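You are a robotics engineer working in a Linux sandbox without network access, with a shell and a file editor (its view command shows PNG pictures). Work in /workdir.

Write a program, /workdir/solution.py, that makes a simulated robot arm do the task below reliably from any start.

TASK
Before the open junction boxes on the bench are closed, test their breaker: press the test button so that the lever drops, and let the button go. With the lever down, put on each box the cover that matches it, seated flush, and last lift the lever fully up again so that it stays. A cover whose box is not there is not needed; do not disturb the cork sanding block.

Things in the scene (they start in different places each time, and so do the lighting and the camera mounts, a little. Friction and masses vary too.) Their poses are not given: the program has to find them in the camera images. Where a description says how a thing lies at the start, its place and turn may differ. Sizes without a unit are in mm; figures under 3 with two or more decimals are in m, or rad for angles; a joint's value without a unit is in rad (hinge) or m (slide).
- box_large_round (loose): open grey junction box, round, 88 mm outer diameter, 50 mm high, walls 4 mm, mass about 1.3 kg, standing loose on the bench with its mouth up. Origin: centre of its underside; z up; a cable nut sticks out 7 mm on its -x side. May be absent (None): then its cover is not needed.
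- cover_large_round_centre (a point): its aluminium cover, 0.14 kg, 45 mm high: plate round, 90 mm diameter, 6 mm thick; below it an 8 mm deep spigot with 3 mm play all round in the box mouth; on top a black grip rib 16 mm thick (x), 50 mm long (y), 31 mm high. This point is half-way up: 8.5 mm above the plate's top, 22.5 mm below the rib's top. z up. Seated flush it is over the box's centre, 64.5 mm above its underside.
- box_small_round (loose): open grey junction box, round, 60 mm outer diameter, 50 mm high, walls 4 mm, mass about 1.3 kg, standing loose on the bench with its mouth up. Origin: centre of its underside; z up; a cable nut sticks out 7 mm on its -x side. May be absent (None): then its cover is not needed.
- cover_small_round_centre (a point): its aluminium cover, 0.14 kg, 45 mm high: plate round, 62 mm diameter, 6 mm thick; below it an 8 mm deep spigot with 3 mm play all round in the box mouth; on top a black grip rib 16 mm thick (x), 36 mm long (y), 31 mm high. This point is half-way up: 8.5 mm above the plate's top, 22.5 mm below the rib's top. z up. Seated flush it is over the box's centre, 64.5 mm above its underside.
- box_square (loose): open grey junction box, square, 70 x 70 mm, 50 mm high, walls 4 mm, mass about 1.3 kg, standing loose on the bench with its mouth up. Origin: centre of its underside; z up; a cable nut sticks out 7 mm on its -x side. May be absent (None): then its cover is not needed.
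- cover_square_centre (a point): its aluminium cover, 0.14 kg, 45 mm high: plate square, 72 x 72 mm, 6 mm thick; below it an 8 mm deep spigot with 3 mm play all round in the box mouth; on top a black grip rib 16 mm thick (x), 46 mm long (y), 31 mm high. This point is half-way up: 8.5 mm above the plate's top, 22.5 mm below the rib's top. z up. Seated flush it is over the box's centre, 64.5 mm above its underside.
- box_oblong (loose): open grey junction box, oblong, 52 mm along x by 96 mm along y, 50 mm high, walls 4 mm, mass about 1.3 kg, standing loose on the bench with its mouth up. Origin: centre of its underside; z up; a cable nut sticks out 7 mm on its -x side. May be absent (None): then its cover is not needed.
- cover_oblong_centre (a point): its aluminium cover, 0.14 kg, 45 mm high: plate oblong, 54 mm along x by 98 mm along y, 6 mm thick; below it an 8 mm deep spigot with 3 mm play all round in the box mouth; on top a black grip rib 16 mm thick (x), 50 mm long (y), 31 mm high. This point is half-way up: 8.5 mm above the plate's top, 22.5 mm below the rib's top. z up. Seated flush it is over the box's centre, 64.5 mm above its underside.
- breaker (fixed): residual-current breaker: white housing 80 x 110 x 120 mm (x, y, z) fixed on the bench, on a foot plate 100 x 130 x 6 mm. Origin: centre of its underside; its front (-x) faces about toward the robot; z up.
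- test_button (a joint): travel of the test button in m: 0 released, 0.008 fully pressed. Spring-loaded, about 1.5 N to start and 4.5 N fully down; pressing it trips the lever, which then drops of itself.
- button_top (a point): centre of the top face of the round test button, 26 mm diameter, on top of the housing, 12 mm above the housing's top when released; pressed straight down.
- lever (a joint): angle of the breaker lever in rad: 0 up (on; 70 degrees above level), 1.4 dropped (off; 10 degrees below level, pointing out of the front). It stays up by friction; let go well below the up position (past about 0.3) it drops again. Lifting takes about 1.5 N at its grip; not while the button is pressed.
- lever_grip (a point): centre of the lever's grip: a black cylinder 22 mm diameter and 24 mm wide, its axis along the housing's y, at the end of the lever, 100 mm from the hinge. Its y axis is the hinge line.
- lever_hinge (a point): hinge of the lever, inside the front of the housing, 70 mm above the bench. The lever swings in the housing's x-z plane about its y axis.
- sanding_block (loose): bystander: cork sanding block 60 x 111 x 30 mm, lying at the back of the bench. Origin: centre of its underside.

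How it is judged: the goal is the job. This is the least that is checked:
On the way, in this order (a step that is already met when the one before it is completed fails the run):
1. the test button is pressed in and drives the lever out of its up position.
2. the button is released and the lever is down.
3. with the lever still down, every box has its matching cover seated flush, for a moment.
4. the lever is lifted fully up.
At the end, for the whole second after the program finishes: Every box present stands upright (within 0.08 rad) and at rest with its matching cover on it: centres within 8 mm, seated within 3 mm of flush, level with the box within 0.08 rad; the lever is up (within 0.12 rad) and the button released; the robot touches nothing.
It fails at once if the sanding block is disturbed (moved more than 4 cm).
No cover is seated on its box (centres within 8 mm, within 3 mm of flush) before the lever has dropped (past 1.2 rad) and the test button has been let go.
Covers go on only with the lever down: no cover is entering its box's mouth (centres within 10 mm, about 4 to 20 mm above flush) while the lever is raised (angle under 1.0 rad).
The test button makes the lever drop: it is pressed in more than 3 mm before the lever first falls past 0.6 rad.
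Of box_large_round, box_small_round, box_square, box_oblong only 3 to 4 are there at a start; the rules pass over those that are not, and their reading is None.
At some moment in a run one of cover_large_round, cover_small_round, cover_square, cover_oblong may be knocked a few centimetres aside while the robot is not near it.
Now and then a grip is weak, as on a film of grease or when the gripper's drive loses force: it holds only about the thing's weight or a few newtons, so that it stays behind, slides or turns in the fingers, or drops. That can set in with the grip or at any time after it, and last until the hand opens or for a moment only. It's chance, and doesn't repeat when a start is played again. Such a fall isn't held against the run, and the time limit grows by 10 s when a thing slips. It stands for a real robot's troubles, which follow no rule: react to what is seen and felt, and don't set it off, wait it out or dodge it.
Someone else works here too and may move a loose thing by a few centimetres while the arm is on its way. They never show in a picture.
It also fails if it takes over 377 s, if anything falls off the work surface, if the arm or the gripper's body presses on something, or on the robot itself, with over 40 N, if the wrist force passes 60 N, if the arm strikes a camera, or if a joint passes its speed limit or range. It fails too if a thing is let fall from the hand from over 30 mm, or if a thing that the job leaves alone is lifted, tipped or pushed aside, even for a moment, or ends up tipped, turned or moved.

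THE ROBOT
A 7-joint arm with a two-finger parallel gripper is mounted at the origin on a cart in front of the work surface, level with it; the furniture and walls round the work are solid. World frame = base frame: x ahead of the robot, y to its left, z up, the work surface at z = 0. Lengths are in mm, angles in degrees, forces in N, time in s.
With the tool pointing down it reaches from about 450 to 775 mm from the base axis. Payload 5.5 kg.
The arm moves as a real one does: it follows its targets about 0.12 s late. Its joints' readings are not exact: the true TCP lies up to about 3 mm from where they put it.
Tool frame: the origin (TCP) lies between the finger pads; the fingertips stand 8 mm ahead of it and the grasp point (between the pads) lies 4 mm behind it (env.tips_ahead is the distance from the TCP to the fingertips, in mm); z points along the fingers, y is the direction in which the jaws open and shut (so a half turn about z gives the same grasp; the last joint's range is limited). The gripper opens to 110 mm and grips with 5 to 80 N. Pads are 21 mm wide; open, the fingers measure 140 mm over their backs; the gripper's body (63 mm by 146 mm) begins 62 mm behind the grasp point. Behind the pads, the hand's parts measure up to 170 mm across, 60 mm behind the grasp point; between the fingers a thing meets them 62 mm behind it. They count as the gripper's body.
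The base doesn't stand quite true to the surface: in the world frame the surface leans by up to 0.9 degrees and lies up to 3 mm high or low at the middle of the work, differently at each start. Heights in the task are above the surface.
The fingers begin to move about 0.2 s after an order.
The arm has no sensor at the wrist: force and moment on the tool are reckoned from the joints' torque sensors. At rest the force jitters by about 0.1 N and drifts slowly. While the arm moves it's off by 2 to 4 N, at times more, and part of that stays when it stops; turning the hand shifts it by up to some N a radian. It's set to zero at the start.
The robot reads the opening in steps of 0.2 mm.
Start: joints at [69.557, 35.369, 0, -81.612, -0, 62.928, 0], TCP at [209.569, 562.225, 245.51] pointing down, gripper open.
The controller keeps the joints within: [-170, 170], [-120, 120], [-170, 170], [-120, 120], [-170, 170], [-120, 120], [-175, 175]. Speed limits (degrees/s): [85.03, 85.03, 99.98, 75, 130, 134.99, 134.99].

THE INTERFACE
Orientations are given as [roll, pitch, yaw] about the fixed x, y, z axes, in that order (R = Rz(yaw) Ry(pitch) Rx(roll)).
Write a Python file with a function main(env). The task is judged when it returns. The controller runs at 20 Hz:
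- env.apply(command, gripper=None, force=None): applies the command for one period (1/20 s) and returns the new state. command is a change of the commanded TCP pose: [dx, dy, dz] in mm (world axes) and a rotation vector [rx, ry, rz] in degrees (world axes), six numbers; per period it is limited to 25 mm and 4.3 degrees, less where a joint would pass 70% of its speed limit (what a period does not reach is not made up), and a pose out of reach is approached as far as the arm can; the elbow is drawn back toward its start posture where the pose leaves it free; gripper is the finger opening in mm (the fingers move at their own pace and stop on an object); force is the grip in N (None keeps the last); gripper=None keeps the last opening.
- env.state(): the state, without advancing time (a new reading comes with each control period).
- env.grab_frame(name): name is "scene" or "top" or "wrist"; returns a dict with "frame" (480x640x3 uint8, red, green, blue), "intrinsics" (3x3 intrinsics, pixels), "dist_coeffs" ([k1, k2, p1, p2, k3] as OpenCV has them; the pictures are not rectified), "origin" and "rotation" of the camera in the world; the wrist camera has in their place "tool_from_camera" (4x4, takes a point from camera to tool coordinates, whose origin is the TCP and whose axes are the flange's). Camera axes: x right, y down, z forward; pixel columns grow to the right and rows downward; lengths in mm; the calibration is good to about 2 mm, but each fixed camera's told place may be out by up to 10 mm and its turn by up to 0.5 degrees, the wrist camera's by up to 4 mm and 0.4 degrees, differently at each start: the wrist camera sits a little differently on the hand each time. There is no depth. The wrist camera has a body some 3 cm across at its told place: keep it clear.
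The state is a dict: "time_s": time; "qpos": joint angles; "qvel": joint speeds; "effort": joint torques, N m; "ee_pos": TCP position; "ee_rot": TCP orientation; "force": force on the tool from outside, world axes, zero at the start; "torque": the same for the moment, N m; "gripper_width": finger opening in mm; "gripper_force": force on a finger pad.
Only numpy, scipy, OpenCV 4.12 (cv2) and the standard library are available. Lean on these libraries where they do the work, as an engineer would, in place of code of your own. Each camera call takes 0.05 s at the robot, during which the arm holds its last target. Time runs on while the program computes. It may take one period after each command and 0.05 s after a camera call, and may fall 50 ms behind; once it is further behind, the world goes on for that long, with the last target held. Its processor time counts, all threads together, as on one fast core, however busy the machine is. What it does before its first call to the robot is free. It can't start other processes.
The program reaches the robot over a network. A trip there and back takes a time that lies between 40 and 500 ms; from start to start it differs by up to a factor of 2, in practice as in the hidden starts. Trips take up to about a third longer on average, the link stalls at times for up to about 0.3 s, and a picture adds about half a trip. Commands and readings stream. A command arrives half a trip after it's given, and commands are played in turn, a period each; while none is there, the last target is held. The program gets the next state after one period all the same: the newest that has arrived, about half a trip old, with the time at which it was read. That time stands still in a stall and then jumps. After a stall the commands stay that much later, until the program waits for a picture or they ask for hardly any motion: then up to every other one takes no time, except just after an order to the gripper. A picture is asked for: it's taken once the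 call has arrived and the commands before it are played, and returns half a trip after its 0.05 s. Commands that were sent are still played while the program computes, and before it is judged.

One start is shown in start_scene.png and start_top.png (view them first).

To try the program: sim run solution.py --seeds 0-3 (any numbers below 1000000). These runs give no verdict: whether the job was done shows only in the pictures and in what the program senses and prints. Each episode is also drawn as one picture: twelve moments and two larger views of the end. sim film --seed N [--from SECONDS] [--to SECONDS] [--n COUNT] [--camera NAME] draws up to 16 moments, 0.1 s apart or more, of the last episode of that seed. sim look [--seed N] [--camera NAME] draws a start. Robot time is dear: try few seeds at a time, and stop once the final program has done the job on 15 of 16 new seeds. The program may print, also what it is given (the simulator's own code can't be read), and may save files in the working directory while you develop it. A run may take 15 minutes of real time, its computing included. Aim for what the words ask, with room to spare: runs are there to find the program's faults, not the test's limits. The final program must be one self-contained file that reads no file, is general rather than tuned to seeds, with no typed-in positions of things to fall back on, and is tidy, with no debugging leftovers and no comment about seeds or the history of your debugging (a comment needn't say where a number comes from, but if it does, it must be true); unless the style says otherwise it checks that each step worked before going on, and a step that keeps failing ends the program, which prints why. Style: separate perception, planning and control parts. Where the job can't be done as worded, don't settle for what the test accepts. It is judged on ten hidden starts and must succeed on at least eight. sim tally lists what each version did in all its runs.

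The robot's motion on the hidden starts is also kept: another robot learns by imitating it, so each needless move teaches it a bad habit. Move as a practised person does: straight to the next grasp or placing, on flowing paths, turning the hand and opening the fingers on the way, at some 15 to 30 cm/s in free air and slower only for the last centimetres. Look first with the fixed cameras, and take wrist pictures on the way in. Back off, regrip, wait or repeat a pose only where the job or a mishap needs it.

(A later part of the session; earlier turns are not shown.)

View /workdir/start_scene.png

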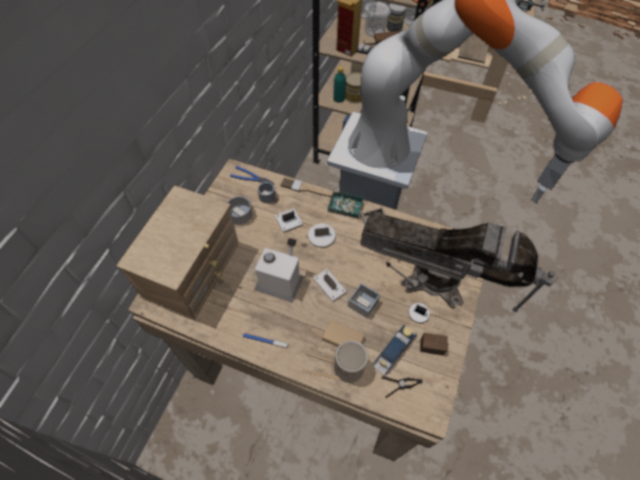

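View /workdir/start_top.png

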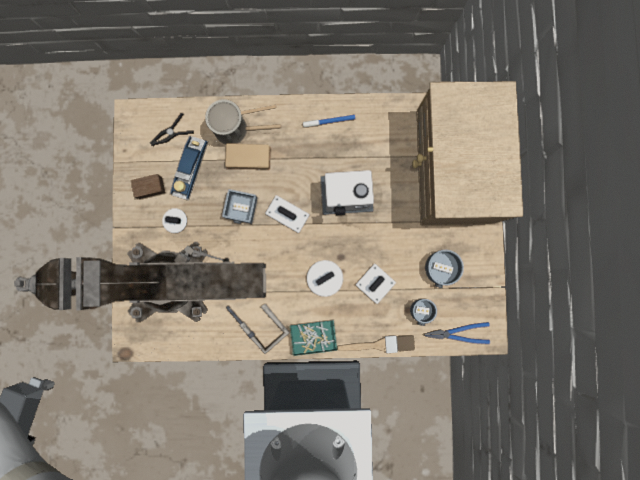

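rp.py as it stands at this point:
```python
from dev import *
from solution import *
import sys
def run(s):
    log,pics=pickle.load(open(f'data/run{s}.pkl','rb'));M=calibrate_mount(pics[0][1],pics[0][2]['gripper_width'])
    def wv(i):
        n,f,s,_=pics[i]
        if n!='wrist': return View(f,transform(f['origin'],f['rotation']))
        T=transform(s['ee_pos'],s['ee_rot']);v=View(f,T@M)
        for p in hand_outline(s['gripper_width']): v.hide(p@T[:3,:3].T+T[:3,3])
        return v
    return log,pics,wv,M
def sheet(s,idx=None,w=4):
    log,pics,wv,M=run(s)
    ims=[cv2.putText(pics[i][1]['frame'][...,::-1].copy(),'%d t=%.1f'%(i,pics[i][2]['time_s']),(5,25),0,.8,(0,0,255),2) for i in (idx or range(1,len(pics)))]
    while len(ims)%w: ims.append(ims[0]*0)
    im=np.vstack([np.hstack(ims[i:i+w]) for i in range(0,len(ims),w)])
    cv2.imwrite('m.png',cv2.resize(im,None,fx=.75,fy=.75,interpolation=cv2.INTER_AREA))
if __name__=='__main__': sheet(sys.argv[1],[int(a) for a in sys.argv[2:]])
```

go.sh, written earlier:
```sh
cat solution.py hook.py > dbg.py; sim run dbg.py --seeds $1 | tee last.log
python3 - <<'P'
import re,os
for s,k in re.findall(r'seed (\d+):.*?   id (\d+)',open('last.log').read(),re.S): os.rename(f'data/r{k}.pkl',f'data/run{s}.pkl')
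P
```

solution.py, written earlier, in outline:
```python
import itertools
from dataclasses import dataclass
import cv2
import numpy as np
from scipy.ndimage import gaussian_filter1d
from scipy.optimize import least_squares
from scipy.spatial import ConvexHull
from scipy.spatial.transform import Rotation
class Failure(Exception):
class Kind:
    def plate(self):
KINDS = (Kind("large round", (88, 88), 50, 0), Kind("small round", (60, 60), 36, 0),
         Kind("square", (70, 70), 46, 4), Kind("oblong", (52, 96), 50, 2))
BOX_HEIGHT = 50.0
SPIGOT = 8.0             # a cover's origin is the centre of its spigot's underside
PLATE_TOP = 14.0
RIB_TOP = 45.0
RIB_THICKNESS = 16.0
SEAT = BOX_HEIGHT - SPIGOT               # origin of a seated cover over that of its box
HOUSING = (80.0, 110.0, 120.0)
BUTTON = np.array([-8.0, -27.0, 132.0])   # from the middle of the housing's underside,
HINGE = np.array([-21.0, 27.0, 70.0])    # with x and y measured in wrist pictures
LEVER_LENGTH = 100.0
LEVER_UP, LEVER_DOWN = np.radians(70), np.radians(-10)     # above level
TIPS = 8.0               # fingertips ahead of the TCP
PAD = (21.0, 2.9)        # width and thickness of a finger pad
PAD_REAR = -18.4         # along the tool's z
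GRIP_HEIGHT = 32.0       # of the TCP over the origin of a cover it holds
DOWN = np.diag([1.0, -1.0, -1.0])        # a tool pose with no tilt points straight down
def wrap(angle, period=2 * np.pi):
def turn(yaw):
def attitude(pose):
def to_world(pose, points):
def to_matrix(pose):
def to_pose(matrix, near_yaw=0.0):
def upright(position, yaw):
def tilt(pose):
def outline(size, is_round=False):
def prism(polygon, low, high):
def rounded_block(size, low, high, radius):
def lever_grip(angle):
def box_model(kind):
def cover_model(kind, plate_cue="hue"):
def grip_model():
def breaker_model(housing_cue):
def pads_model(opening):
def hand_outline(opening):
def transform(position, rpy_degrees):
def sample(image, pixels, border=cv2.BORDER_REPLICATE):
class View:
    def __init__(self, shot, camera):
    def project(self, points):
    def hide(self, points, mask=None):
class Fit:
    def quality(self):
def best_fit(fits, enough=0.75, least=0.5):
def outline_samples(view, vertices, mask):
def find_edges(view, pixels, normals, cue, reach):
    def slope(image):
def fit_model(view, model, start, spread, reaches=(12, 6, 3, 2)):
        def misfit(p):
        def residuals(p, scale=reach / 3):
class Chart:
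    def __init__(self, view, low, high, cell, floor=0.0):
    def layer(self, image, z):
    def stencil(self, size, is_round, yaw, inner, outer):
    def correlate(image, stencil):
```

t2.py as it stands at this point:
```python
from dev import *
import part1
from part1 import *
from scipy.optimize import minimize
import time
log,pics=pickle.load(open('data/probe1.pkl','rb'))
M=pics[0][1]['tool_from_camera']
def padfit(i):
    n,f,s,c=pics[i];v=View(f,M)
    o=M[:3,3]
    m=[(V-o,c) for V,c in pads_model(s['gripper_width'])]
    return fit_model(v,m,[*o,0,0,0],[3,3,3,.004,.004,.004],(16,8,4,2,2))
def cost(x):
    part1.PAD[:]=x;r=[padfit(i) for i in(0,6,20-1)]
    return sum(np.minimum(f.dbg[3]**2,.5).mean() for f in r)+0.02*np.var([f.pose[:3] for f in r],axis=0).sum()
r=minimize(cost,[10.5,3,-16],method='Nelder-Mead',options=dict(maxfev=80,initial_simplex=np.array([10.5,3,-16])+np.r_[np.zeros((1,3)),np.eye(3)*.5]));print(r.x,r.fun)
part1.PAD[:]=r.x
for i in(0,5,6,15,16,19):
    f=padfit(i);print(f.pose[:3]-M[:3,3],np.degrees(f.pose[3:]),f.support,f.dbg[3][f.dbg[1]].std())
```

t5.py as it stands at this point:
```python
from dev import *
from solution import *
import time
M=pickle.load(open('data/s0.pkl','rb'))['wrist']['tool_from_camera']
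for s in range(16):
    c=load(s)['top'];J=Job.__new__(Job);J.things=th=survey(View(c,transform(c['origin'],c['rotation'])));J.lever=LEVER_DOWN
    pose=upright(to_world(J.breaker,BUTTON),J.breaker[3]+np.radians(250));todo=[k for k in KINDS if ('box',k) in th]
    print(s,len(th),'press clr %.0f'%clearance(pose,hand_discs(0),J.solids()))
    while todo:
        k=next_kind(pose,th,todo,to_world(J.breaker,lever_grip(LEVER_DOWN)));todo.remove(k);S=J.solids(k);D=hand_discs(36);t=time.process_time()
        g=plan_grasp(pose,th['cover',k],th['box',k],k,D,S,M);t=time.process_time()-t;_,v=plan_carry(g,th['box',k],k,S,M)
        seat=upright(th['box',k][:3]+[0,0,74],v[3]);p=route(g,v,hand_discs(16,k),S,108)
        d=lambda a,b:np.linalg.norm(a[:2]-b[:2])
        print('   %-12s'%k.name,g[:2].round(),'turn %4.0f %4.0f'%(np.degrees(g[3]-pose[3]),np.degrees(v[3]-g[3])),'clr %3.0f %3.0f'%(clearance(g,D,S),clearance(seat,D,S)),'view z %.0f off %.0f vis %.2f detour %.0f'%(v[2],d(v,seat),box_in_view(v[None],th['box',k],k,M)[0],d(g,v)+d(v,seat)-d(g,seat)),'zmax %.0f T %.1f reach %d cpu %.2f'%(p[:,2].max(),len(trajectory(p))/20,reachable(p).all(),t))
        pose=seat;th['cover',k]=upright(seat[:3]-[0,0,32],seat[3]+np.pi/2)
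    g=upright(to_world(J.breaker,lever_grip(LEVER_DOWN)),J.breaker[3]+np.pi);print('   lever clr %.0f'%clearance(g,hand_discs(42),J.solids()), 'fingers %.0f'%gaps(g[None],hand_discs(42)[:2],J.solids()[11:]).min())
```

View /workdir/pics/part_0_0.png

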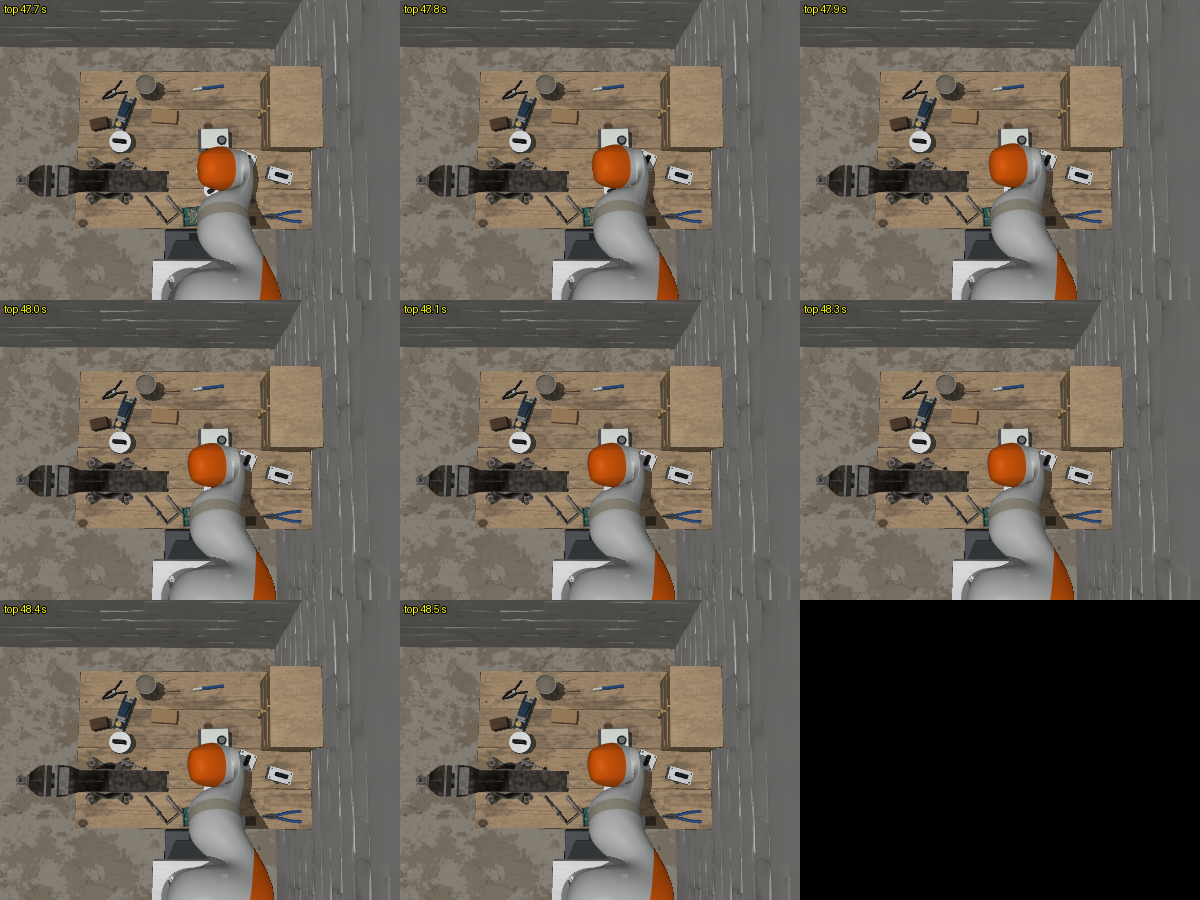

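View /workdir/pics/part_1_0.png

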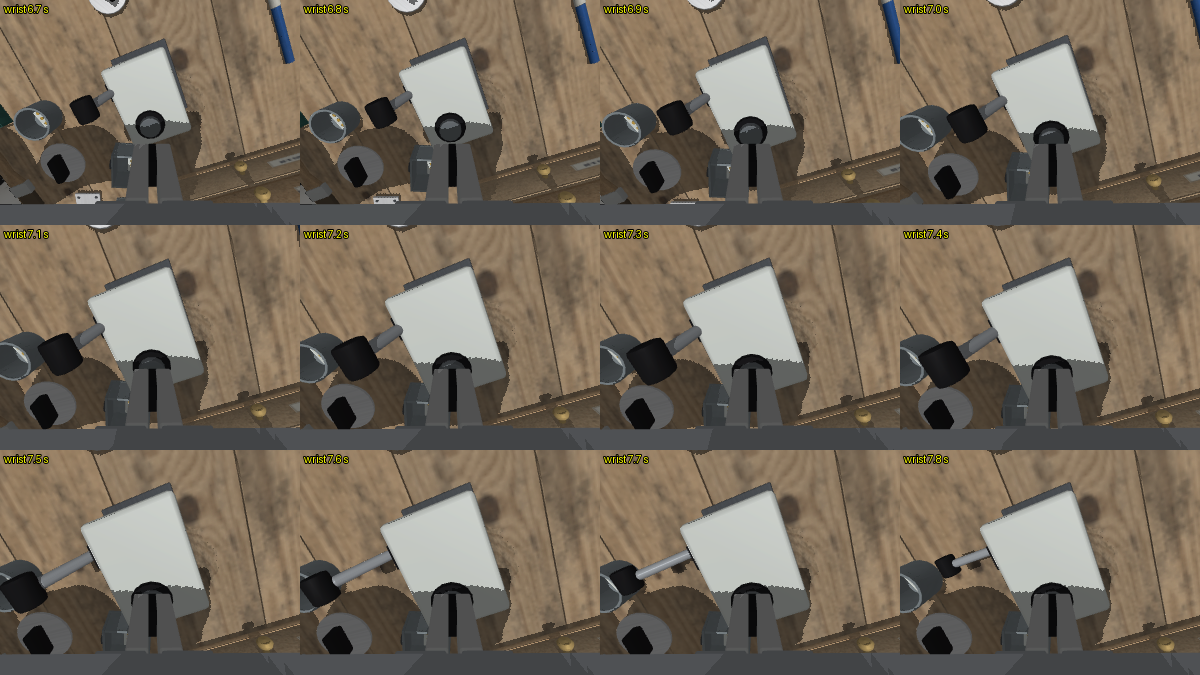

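```bash
cd /workdir; cat > t7.py <<'E'
from rp import *
import solution
log,pics=pickle.load(open('data/probe1.pkl','rb'));M=calibrate_mount(pics[0][1],pics[0][2]['gripper_width'])
ims=[]
for i in(1,17,18,19,10,15):
    n,f,s,c=pics[i];v=View(f,transform(s['ee_pos'],s['ee_rot'])@M);im=(255*(f['frame'][...,::-1]/255)**.7).astype('u1').copy()
    for r in FURNITURE:
        V=prism(outline((2*r[3],2*r[4]))+r[:2],3,r[6])
        for a,b in [(k,(k+1)%4) for k in range(4)]+[(4+k,4+(k+1)%4) for k in range(4)]+[(k,k+4) for k in range(4)]:
            uv=v.project(np.linspace(V[a],V[b],20));cv2.polylines(im,[uv.astype('i4')],False,(0,0,255))
    ims.append(im)
cv2.imwrite('m.png',np.vstack([np.hstack(ims[:3]),np.hstack(ims[3:])]))
E
python3 t7.py
cat > why.py <<'E'
from solution import *
def why(pose,D,S):
    b=D[D[:,3]>0];ab=pose[2]+b[:,3:4]-S[:,6];g=gaps(pose[None],b,S)[0];m=np.where(ab>3,np.maximum(g,3*ab),g);i,j=np.unravel_index(m.argmin(),m.shape)
    return ('wall' if wall_gaps(pose[None],b)[0]<m.min() else f'disc {b[i]} solid {j}')+f' at {pose[:3].round()} {np.degrees(pose[3]):.0f} clr {clearance(pose,D,S):.0f}'
E
sed -e 's/^import time/import time\nfrom why import why/' -e "s/^        pose=seat;/        [print('WHY',s,k.name,why(q,D,S)) for q in (g,seat) if clearance(q,D,S)<12];pose=seat;/" -i t5.py; python3 t5.py | grep WHY
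```

View /workdir/m.png

```text
WHY 0 square disc [-82.   0.  22. 108.] solid 6 at [ 570. -228.   74.] 160 clr 6
WHY 1 square disc [  0.   0.  72. 200.] solid 3 at [620. 352.  74.] 170 clr 4
WHY 4 small round wall at [ 452. -456.   32.] 210 clr 1
WHY 4 oblong disc [  0. -44.  35.  64.] solid 0 at [609. 139.  32.] 280 clr 3
WHY 5 oblong wall at [ 472. -432.   74.] 120 clr 5
WHY 7 oblong wall at [ 490. -449.   32.] 220 clr 9
WHY 9 square wall at [ 490. -456.   32.] 290 clr 2
WHY 9 oblong disc [  0.   0.  72. 200.] solid 6 at [ 546. -242.   32.] 280 clr 1
WHY 9 oblong disc [ 0. 44. 35. 64.] solid 0 at [483.  30.  74.] 310 clr -14
WHY 12 large round disc [  0. -44.  35.  64.] solid 0 at [490.  30.  74.] 120 clr -7
WHY 13 small round disc [  0.   0.  55. 140.] solid 6 at [ 556. -274.   74.] 0 clr -5
WHY 14 square disc [-82.   0.  22. 108.] solid 6 at [ 546. -200.   32.] 140 clr 10
WHY 15 small round disc [-82.   0.  22. 108.] solid 6 at [ 536. -232.   32.] 150 clr -10
WHY 15 small round disc [  0.   0.  72. 200.] solid 3 at [612. 346.  74.] 150 clr -2
```

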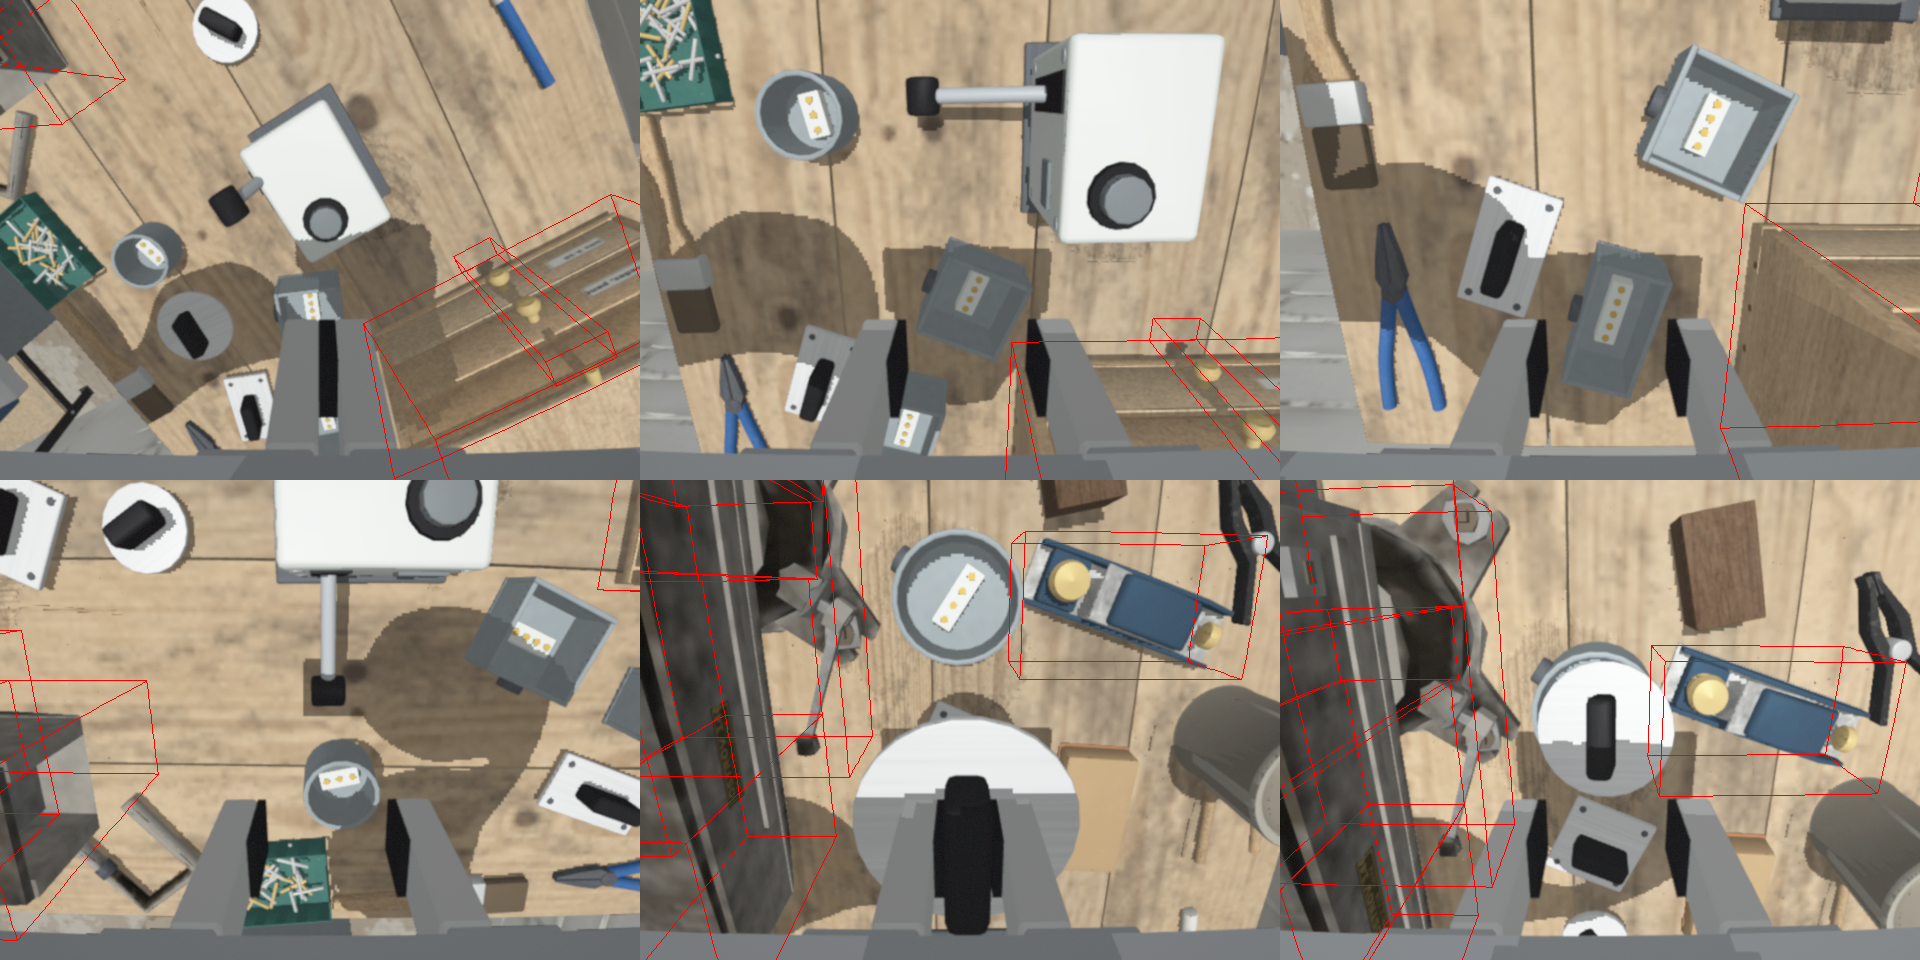

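```bash
cd /workdir; bash go.sh 14; bash go.sh 9; bash go.sh 4
```

```text
seed 14: stopped at 45.42 s: the arm or the gripper's body pressed on something with over 40 N (gripper body/arm wrist3 on breaker_c0) (45.42 s, 1.58 s of it while the program computed)
  peaks (forces smoothed over 0.04 s; joint_speed as a share of its limit): {'wrist_N': 59.89, 'joint_speed': 0.58}
  printed:
            fit [661.5 -84.4   1.5] [-5.7 -0.5 -0.8] [0.96 0.7  0.98] [1.   0.89 0.28] 0.13s
            fit [539.7 -45.7  55.2] [-5.9  0.3  0. ] [0.83] [1.] 0.01s
       7.6 s  the button has tripped the lever
            fit [ 549.2 -210.1    0.4] [49.2 -0.9 -0.2] [0.97 1.  ] [1.   0.93] 0.06s
            fit [ 518.5 -199.2  121.3] [59.6  1.4 -0.6] [0.98 0.75] [0.37 0.62] 0.02s
            fit [ 422.1 -276.4   -1. ] [-29.3   0.2  -0.6] [1.] [1.] 0.03s
            fit [ 422.4 -277.4   42.6] [61.2 -2.   0.7] [0.93 0.75] [1.   0.54] 0.03s
      16.0 s  the square box is closed
            fit [ 442.3 -159.7   -0.3] [32.7 -0.9 -0.4] [0.94 0.99] [1.   0.97] 0.06s
            fit [721.5 301.7 120.7] [-0.   1.  -0.2] [1.  0.9] [0.37 0.5 ] 0.02s
            fit [635.7 334.7  -1.9] [-2.4 -0.2 -0.2] [1.] [0.88] 0.04s
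            fit [636.2 335.7  41.8] [-2.5  2.8 -0.7] [1.   0.87] [1.   0.53] 0.04s
      25.9 s  the oblong box is closed
            fit [641.1 210.8  -1.2] [-27.1  -0.5  -0.7] [1. 1.] [1. 1.] 0.04s
            fit [508.2 -18.1 120.6] [-26.9  -1.7  -0.5] [0.71 0.92] [0.38 0.68] 0.30s
            fit [518.  -91.3  -1. ] [ 0.  -0.  -0.2] [0.96] [0.94] 0.02s
      33.3 s  the large round cover has not gone in; looking again
            fit [506.5 -14.2 122.8] [-26.8  11.5  -0.3] [0.98 0.94] [0.38 0.66] 0.02s
            fit [518.5 -91.1  -1.3] [-0.2  0.  -0.9] [0.96] [1.] 0.02s
      36.1 s  the large round cover has not gone in; looking again
            fit [508.9 -10.4 125.7] [-27.4  26.4   0.2] [0.76 0.95] [0.42 0.65] 0.02s
            fit [518.5 -91.1  -1.3] [ 0.1  0.  -0.8] [0.95] [1.] 0.02s
      39.0 s  the large round cover has not gone in; looking again
            fit [511.6  -5.4 124.7] [-26.9  41.9  -0.3] [0.95 1.  ] [0.5  0.63] 0.02s
            fit [518.6 -91.   -1.3] [-0.2  0.  -0.8] [0.96] [1.] 0.02s
      42.0 s  the large round cover has not gone in; looking again
            fit [513.3  -1.8 127.6] [-27.1  56.3  -0.1] [0.79 1.  ] [0.5  0.55] 0.02s
            fit [518.6 -91.   -1.3] [-0.3  0.  -0.8] [0.97] [1.] 0.02s
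       id 462313
seed 14 drawn, picture: /workdir/pics/film_21_14.png
1 run
seed 9: stopped at 10.12 s: the arm or the gripper's body pressed on something with over 40 N (arm wrist1 on wall_x0_c0) (10.12 s, 0.9 s of it while the program computed)
  peaks (forces smoothed over 0.04 s; joint_speed as a share of its limit): {'wrist_N': 8.0, 'joint_speed': 0.5}
  printed:
            fit [ 669.4 -123.4   -0.2] [-3.3 -0.4  0. ] [0.95 0.85 1.  ] [1.   0.88 0.53] 0.07s
            fit [551.2 -89.6  51.5] [-3.2 -0.1 -0. ] [0.86] [1.] 0.01s
       7.9 s  the button has tripped the lever
       id 487746
seed 9 drawn, picture: /workdir/pics/film_22_9.png
1 run
seed 4: stopped at 10.74 s: the arm or the gripper's body pressed on something with over 40 N (arm wrist1 on wall_x0_c0) (10.74 s, 0.85 s of it while the program computed)
  peaks (forces smoothed over 0.04 s; joint_speed as a share of its limit): {'wrist_N': 7.07, 'joint_speed': 0.52}
  printed:
            fit [ 691.4 -161.4    3. ] [-17.   -0.5   0.2] [0.94 0.93 0.98] [1.   0.95 0.25] 0.07s
            fit [ 585.1 -100.1   55.1] [-16.9  -0.1  -0. ] [0.89] [1.] 0.01s
       8.3 s  the button has tripped the lever
       id 509829
seed 4 drawn, picture: /workdir/pics/film_23_4.png
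1 run
```

```bash
cd /workdir; python3 - <<'E'
from rp import *
for s in (9,4):
    log,pics,wv,M=run(s)
    print(s,{(r,k and k.name):p[:2] for (r,k),p in survey(wv(1)).items()})
    for c,k,r in log[-9:]: print(round(r['time_s'],2),r['ee_pos'],r['qpos'],r['force'])
E
sim film --seed 9 --from 10.1 --to 10.12 --n 1 --camera top;sim film --seed 9 --from 10.1 --to 10.12 --n 1 --camera scene
```

View /workdir/pics/film_22_9.png

View /workdir/pics/film_23_4.png

```text
9 {('box', 'large round'): array([644. ,  23.5]), ('cover', 'small round'): array([651., 328.]), ('cover', 'large round'): array([647.5, 181. ]), ('cover', 'oblong'): array([ 546. , -242.5]), ('box', 'square'): array([ 434. , -277.5]), ('box', 'small round'): array([ 472.5, -148. ]), ('box', 'oblong'): array([483. ,  30.5]), ('breaker', None): array([ 675.5, -116.5]), ('cover', 'square'): array([ 490., -456.])}
9.62 [ 498.86 -336.15  172.19] [ -35.8    40.83    2.77  -84.35   -2.22   54.87 -129.34] [-0.1   1.92  0.19]
9.67 [ 495.53 -347.82  168.  ] [ -37.     41.6     2.95  -83.67   -2.41   54.79 -131.62] [-0.66  1.66 -0.64]
9.7 [ 493.58 -355.64  165.05] [ -37.78   42.17    3.08  -83.14   -2.54   54.76 -133.12] [-1.38  0.81 -0.2 ]
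9.77 [ 490.27 -371.38  158.95] [ -39.28   43.41    3.32  -81.88   -2.8    54.79 -136.05] [-1.23  2.59 -0.95]
9.82 [ 488.32 -383.33  154.35] [ -40.35   44.43    3.49  -80.77   -3.     54.89 -138.19] [-0.53  2.59 -0.47]
9.88 [ 486.55 -397.31  149.02] [ -41.54   45.7     3.7   -79.3    -3.23   55.11 -140.62] [ 1.18  0.33 -1.88]
9.93 [ 485.46 -409.23  144.55] [ -42.51   46.83    3.86  -77.91   -3.43   55.38 -142.64] [-1.01  2.48 -2.58]
9.97 [ 484.7  -420.85  140.25] [ -43.4    47.98    4.01  -76.44   -3.62   55.71 -144.55] [ 0.5   1.44 -2.12]
10.02 [ 484.27 -429.99  136.88] [ -44.06   48.91    4.13  -75.21   -3.76   56.01 -146.03] [-0.91  0.97 -2.43]
4 {('box', 'oblong'): array([630. , 261.5]), ('cover', 'square'): array([ 413. , -186.5]), ('cover', 'large round'): array([ 542.5, -239. ]), ('box', 'small round'): array([707. ,  86.5]), ('cover', 'small round'): array([ 451.5, -456. ]), ('cover', 'oblong'): array([609., 139.]), ('box', 'square'): array([504., -71.]), ('breaker', None): array([ 679., -155.])}
10.22 [ 492.26 -349.34  186.52] [-31.69  40.05  -5.59 -83.44   4.3   56.73 -74.43] [0.68 3.22 0.17]
10.27 [ 487.95 -359.81  180.25] [-32.71  40.83  -5.64 -83.1    4.43  56.29 -74.93] [-0.45  2.66  0.82]
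10.31 [ 484.64 -368.67  175.05] [-33.57  41.54  -5.68 -82.71   4.54  55.98 -75.32] [0.88 2.96 0.29]
10.36 [ 481.03 -379.17  169.01] [-34.55  42.42  -5.71 -82.14   4.66  55.68 -75.76] [ 0.25  2.32 -0.66]
10.41 [ 477.98 -389.32  163.3 ] [-35.49  43.31  -5.73 -81.46   4.77  55.47 -76.17] [-0.67  2.95  1.  ]
10.46 [ 475.21 -399.89  157.51] [-36.43  44.29  -5.75 -80.63   4.88  55.32 -76.55] [0.81 3.71 1.61]
10.49 [ 473.49 -407.11  153.6 ] [-37.06  44.99  -5.75 -80.     4.95  55.26 -76.79] [0.24 3.09 1.16]
10.54 [ 471.14 -417.96  147.85] [-37.99  46.05  -5.76 -78.97   5.04  55.23 -77.13] [ 0.11  3.31 -0.8 ]
10.57 [ 470.05 -423.26  145.05] [-38.44  46.59  -5.75 -78.42   5.08  55.25 -77.28] [1.36 3.57 0.35]
picture: /workdir/pics/part_2_9.png
picture: /workdir/pics/part_3_9.png
```

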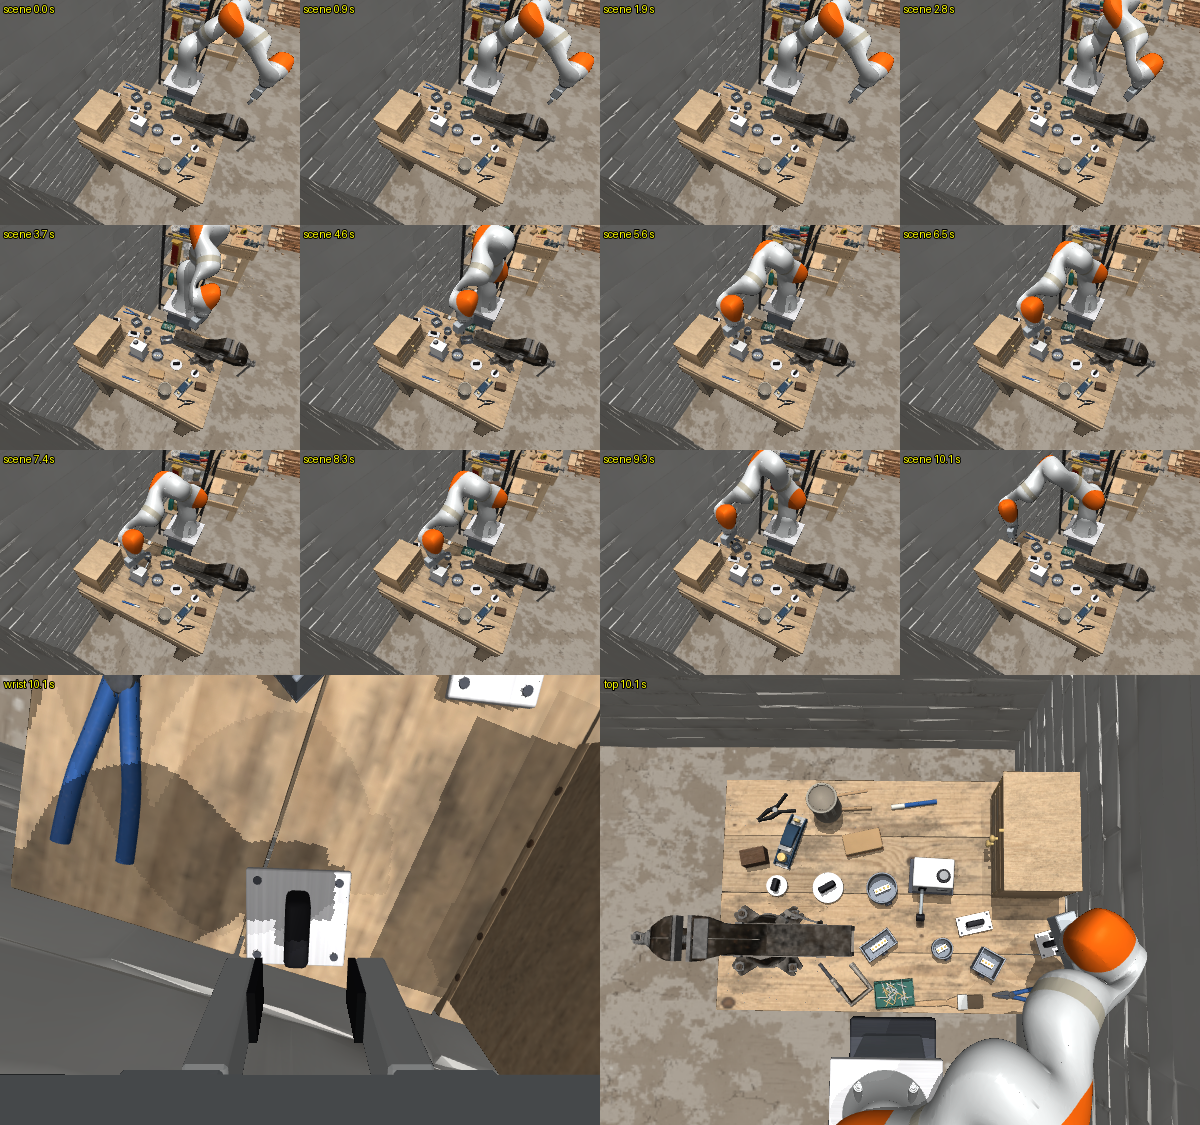

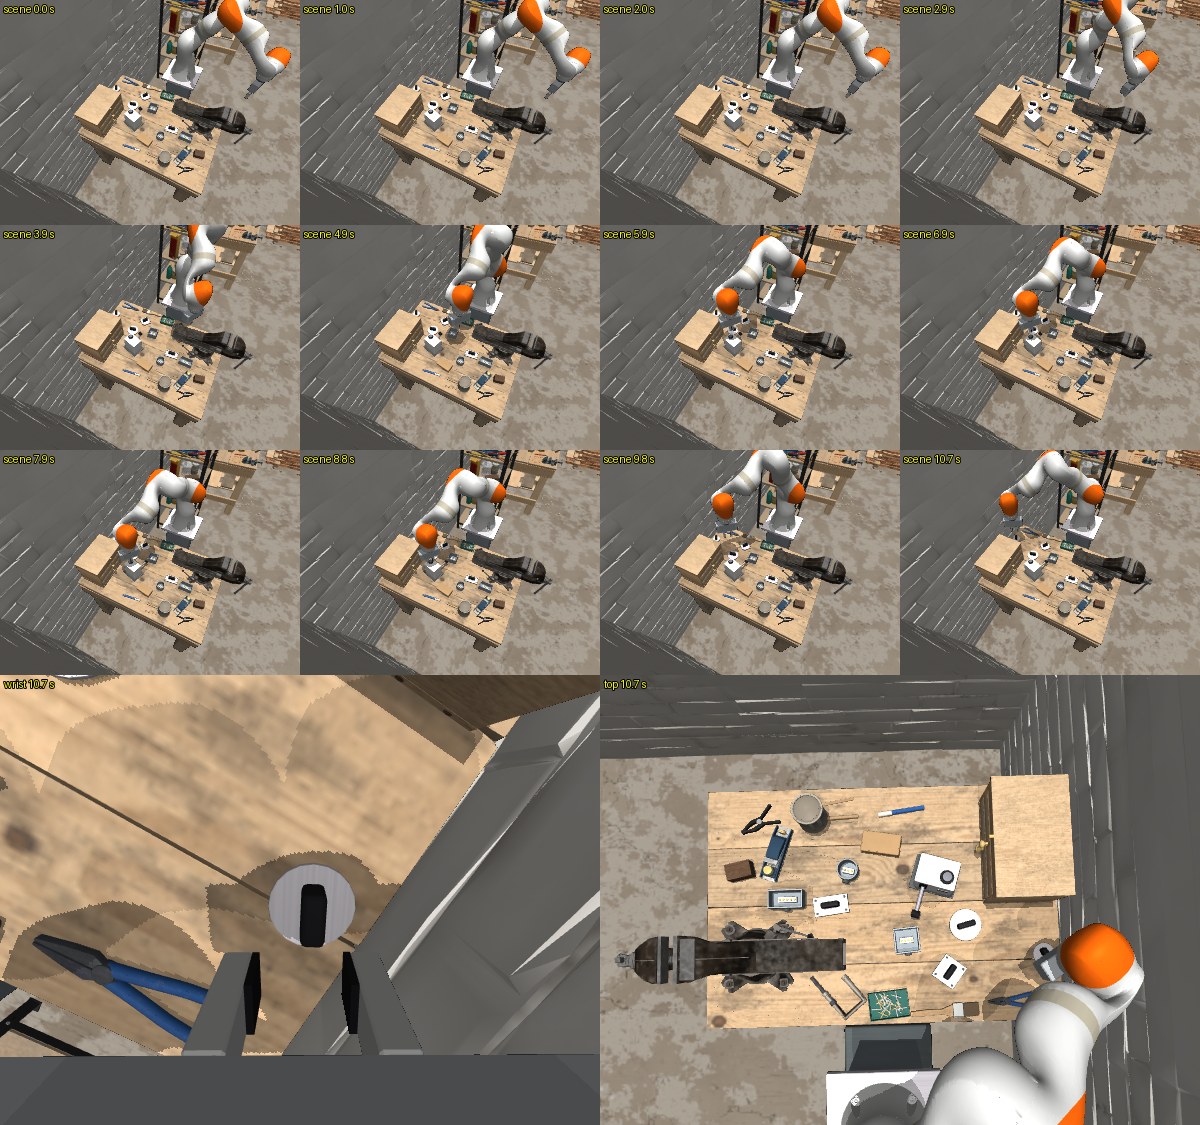

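```bash
cd /workdir; cat > t8.py <<'E'
from rp import *
import solution as S
from scipy.optimize import minimize
L,SM,Q,O=KINDS
C=[]
for s,items in ((0,[(4,SM,[641.8,64.3,2.8,33.4]),(5,SM,[518.3,-25.3,122.2,33]),(6,SM,[446.9,-82.1,44.9,33.2]),(7,L,[433.1,-184.8,1.2,-4.5]),(8,L,[611.4,230.4,126.9,-4.5]),(9,L,[644.3,295.3,49.1,-4.5]),(10,Q,[646.3,168.2,4.9,65.2]),(11,Q,[547,-111.9,119.9,70]),(12,Q,[567.7,-227.2,43.5,66.9]),(13,O,[430.1,-317.5,.9,-20]),(14,O,[435.4,-340.7,120.9,-20.2]),(15,O,[508.1,-367,42.7,-16.4])]),
  (14,[(4,Q,[549.2,-210.1,.4,49.2]),(5,Q,[518.5,-199.2,121.3,59.6]),(6,Q,[422.4,-277.4,42.6,61.2]),(7,O,[442.3,-159.7,-.3,32.7]),(8,O,[721.5,301.7,120.7,0]),(9,O,[636.2,335.7,41.8,-2.5])])):
    log,pics,wv,M=run(s)
    C+=[(wv(i),k,upright(p[:3],np.radians(p[3])),pics[i][2]['ee_pos'][2]) for i,k,p in items]
def model(k,x):
    return [(rounded_block((16+x[5],k.rib+x[6]),14+x[0],45,x[1]),'dark'),(np.vstack([prism(outline(np.add(k.plate,x[2]),not k.symmetry),8+x[3],14-x[3]),prism(outline(np.add(k.plate,x[2]-2*x[4]),not k.symmetry),8,14)]),'hue')]
def fits(x): return [fit_model(v,model(k,x),p,(6,6,6,.1,.06,.06),(4,2)) for v,k,p,z in C]
def cost(x):
    F=fits(x);z=np.array([c[3]-f.pose[2] for c,f in zip(C,F)])
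    return np.mean([np.degrees(tilt(f.pose))**2 for f in F])+10*np.mean([1-np.mean(f.support) for f in F])+np.mean((z[1::3]-32)**2)+.1*(x[2]**2+x[5]**2+x[6]**2)
x=np.array([0,4.5,0,0.3,0.3,0,0])
r=minimize(cost,x,method='Nelder-Mead',options=dict(maxfev=250,initial_simplex=x+np.r_[np.zeros((1,7)),np.eye(7)*-.7]));print(cost(x),r.fun,r.x)
for c,a,b in zip(C,fits(x),fits(r.x)): print(c[1].name,a.pose[2].round(1),np.degrees(a.pose[4:]),np.array(a.support),'|',b.pose[2].round(1),np.degrees(b.pose[4:]),np.array(b.support),(c[3]-b.pose[2]).round(1))
E
python3 t8.py
```

```text
3.6115688238370964 1.3124769003387704 [ 0.78  3.28  0.45  0.78  0.54 -0.23 -0.3 ]
small round 3.3 [ 0.99 -0.57] [0.95 1.  ] | 2.1 [ 0.25 -0.42] [0.97 1.  ] 123.0
small round 122.4 [-0.73 -0.16] [1.   0.97] | 120.8 [ 0.14 -0.25] [1.   0.99] 31.2
small round 45.2 [ 1.56 -0.33] [0.99 0.93] | 44.3 [ 0.64 -0.29] [0.98 0.93] 30.7
large round 1.6 [ 0.9  -0.04] [1.   0.99] | 0.6 [ 0.27 -0.02] [0.99 1.  ] 124.4
large round 127.3 [1.54 0.05] [0.73 0.93] | 127.1 [1.06 0.03] [1.   0.94] 31.9
large round 49.2 [ 1.43 -0.03] [0.98 0.87] | 48.4 [ 0.93 -0.07] [0.98 0.94] 31.4
square 5.3 [-0.07 -0.91] [0.97 1.  ] | 4.3 [ 0.43 -0.84] [0.99 1.  ] 120.8
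square 120.2 [ 0.27 -0.31] [0.75 0.94] | 119.7 [ 0.17 -0.21] [0.84 0.94] 32.2
square 43.9 [-0.07 -0.65] [0.98 0.88] | 43.4 [ 0.21 -0.54] [0.98 0.85] 32.3
oblong 1.1 [ 0.68 -0.03] [1. 1.] | -0.1 [ 1.35 -0.08] [1. 1.] 125.1
oblong 121.0 [ 1.15 -0.64] [1.   0.92] | 119.8 [ 0.39 -0.44] [1.   0.93] 32.1
oblong 43.0 [ 0.5  -0.26] [0.94 0.86] | 42.6 [ 0.8  -0.13] [0.98 0.83] 32.1
square 0.8 [-1.05 -0.2 ] [0.97 1.  ] | -0.3 [-0.55 -0.13] [0.97 1.  ] 140.3
square 121.4 [ 1.19 -0.5 ] [0.98 0.76] | 120.1 [-0.04 -0.07] [1.   0.76] 31.9
square 42.3 [-0.89 -0.11] [0.89 0.47] | 42.0 [-0.68 -0.05] [0.94 0.47] 31.6
oblong 0.1 [-0.88 -0.47] [0.94 0.99] | -1.1 [-0.19 -0.39] [0.95 0.99] 126.2
oblong 120.8 [ 0.61 -0.19] [1.   0.88] | 119.6 [-0.1 -0.1] [1.  0.9] 32.3
oblong 41.3 [-0.51 -0.68] [0.98 0.54] | 40.6 [-0.16 -0.57] [1.   0.54] 32.4
```

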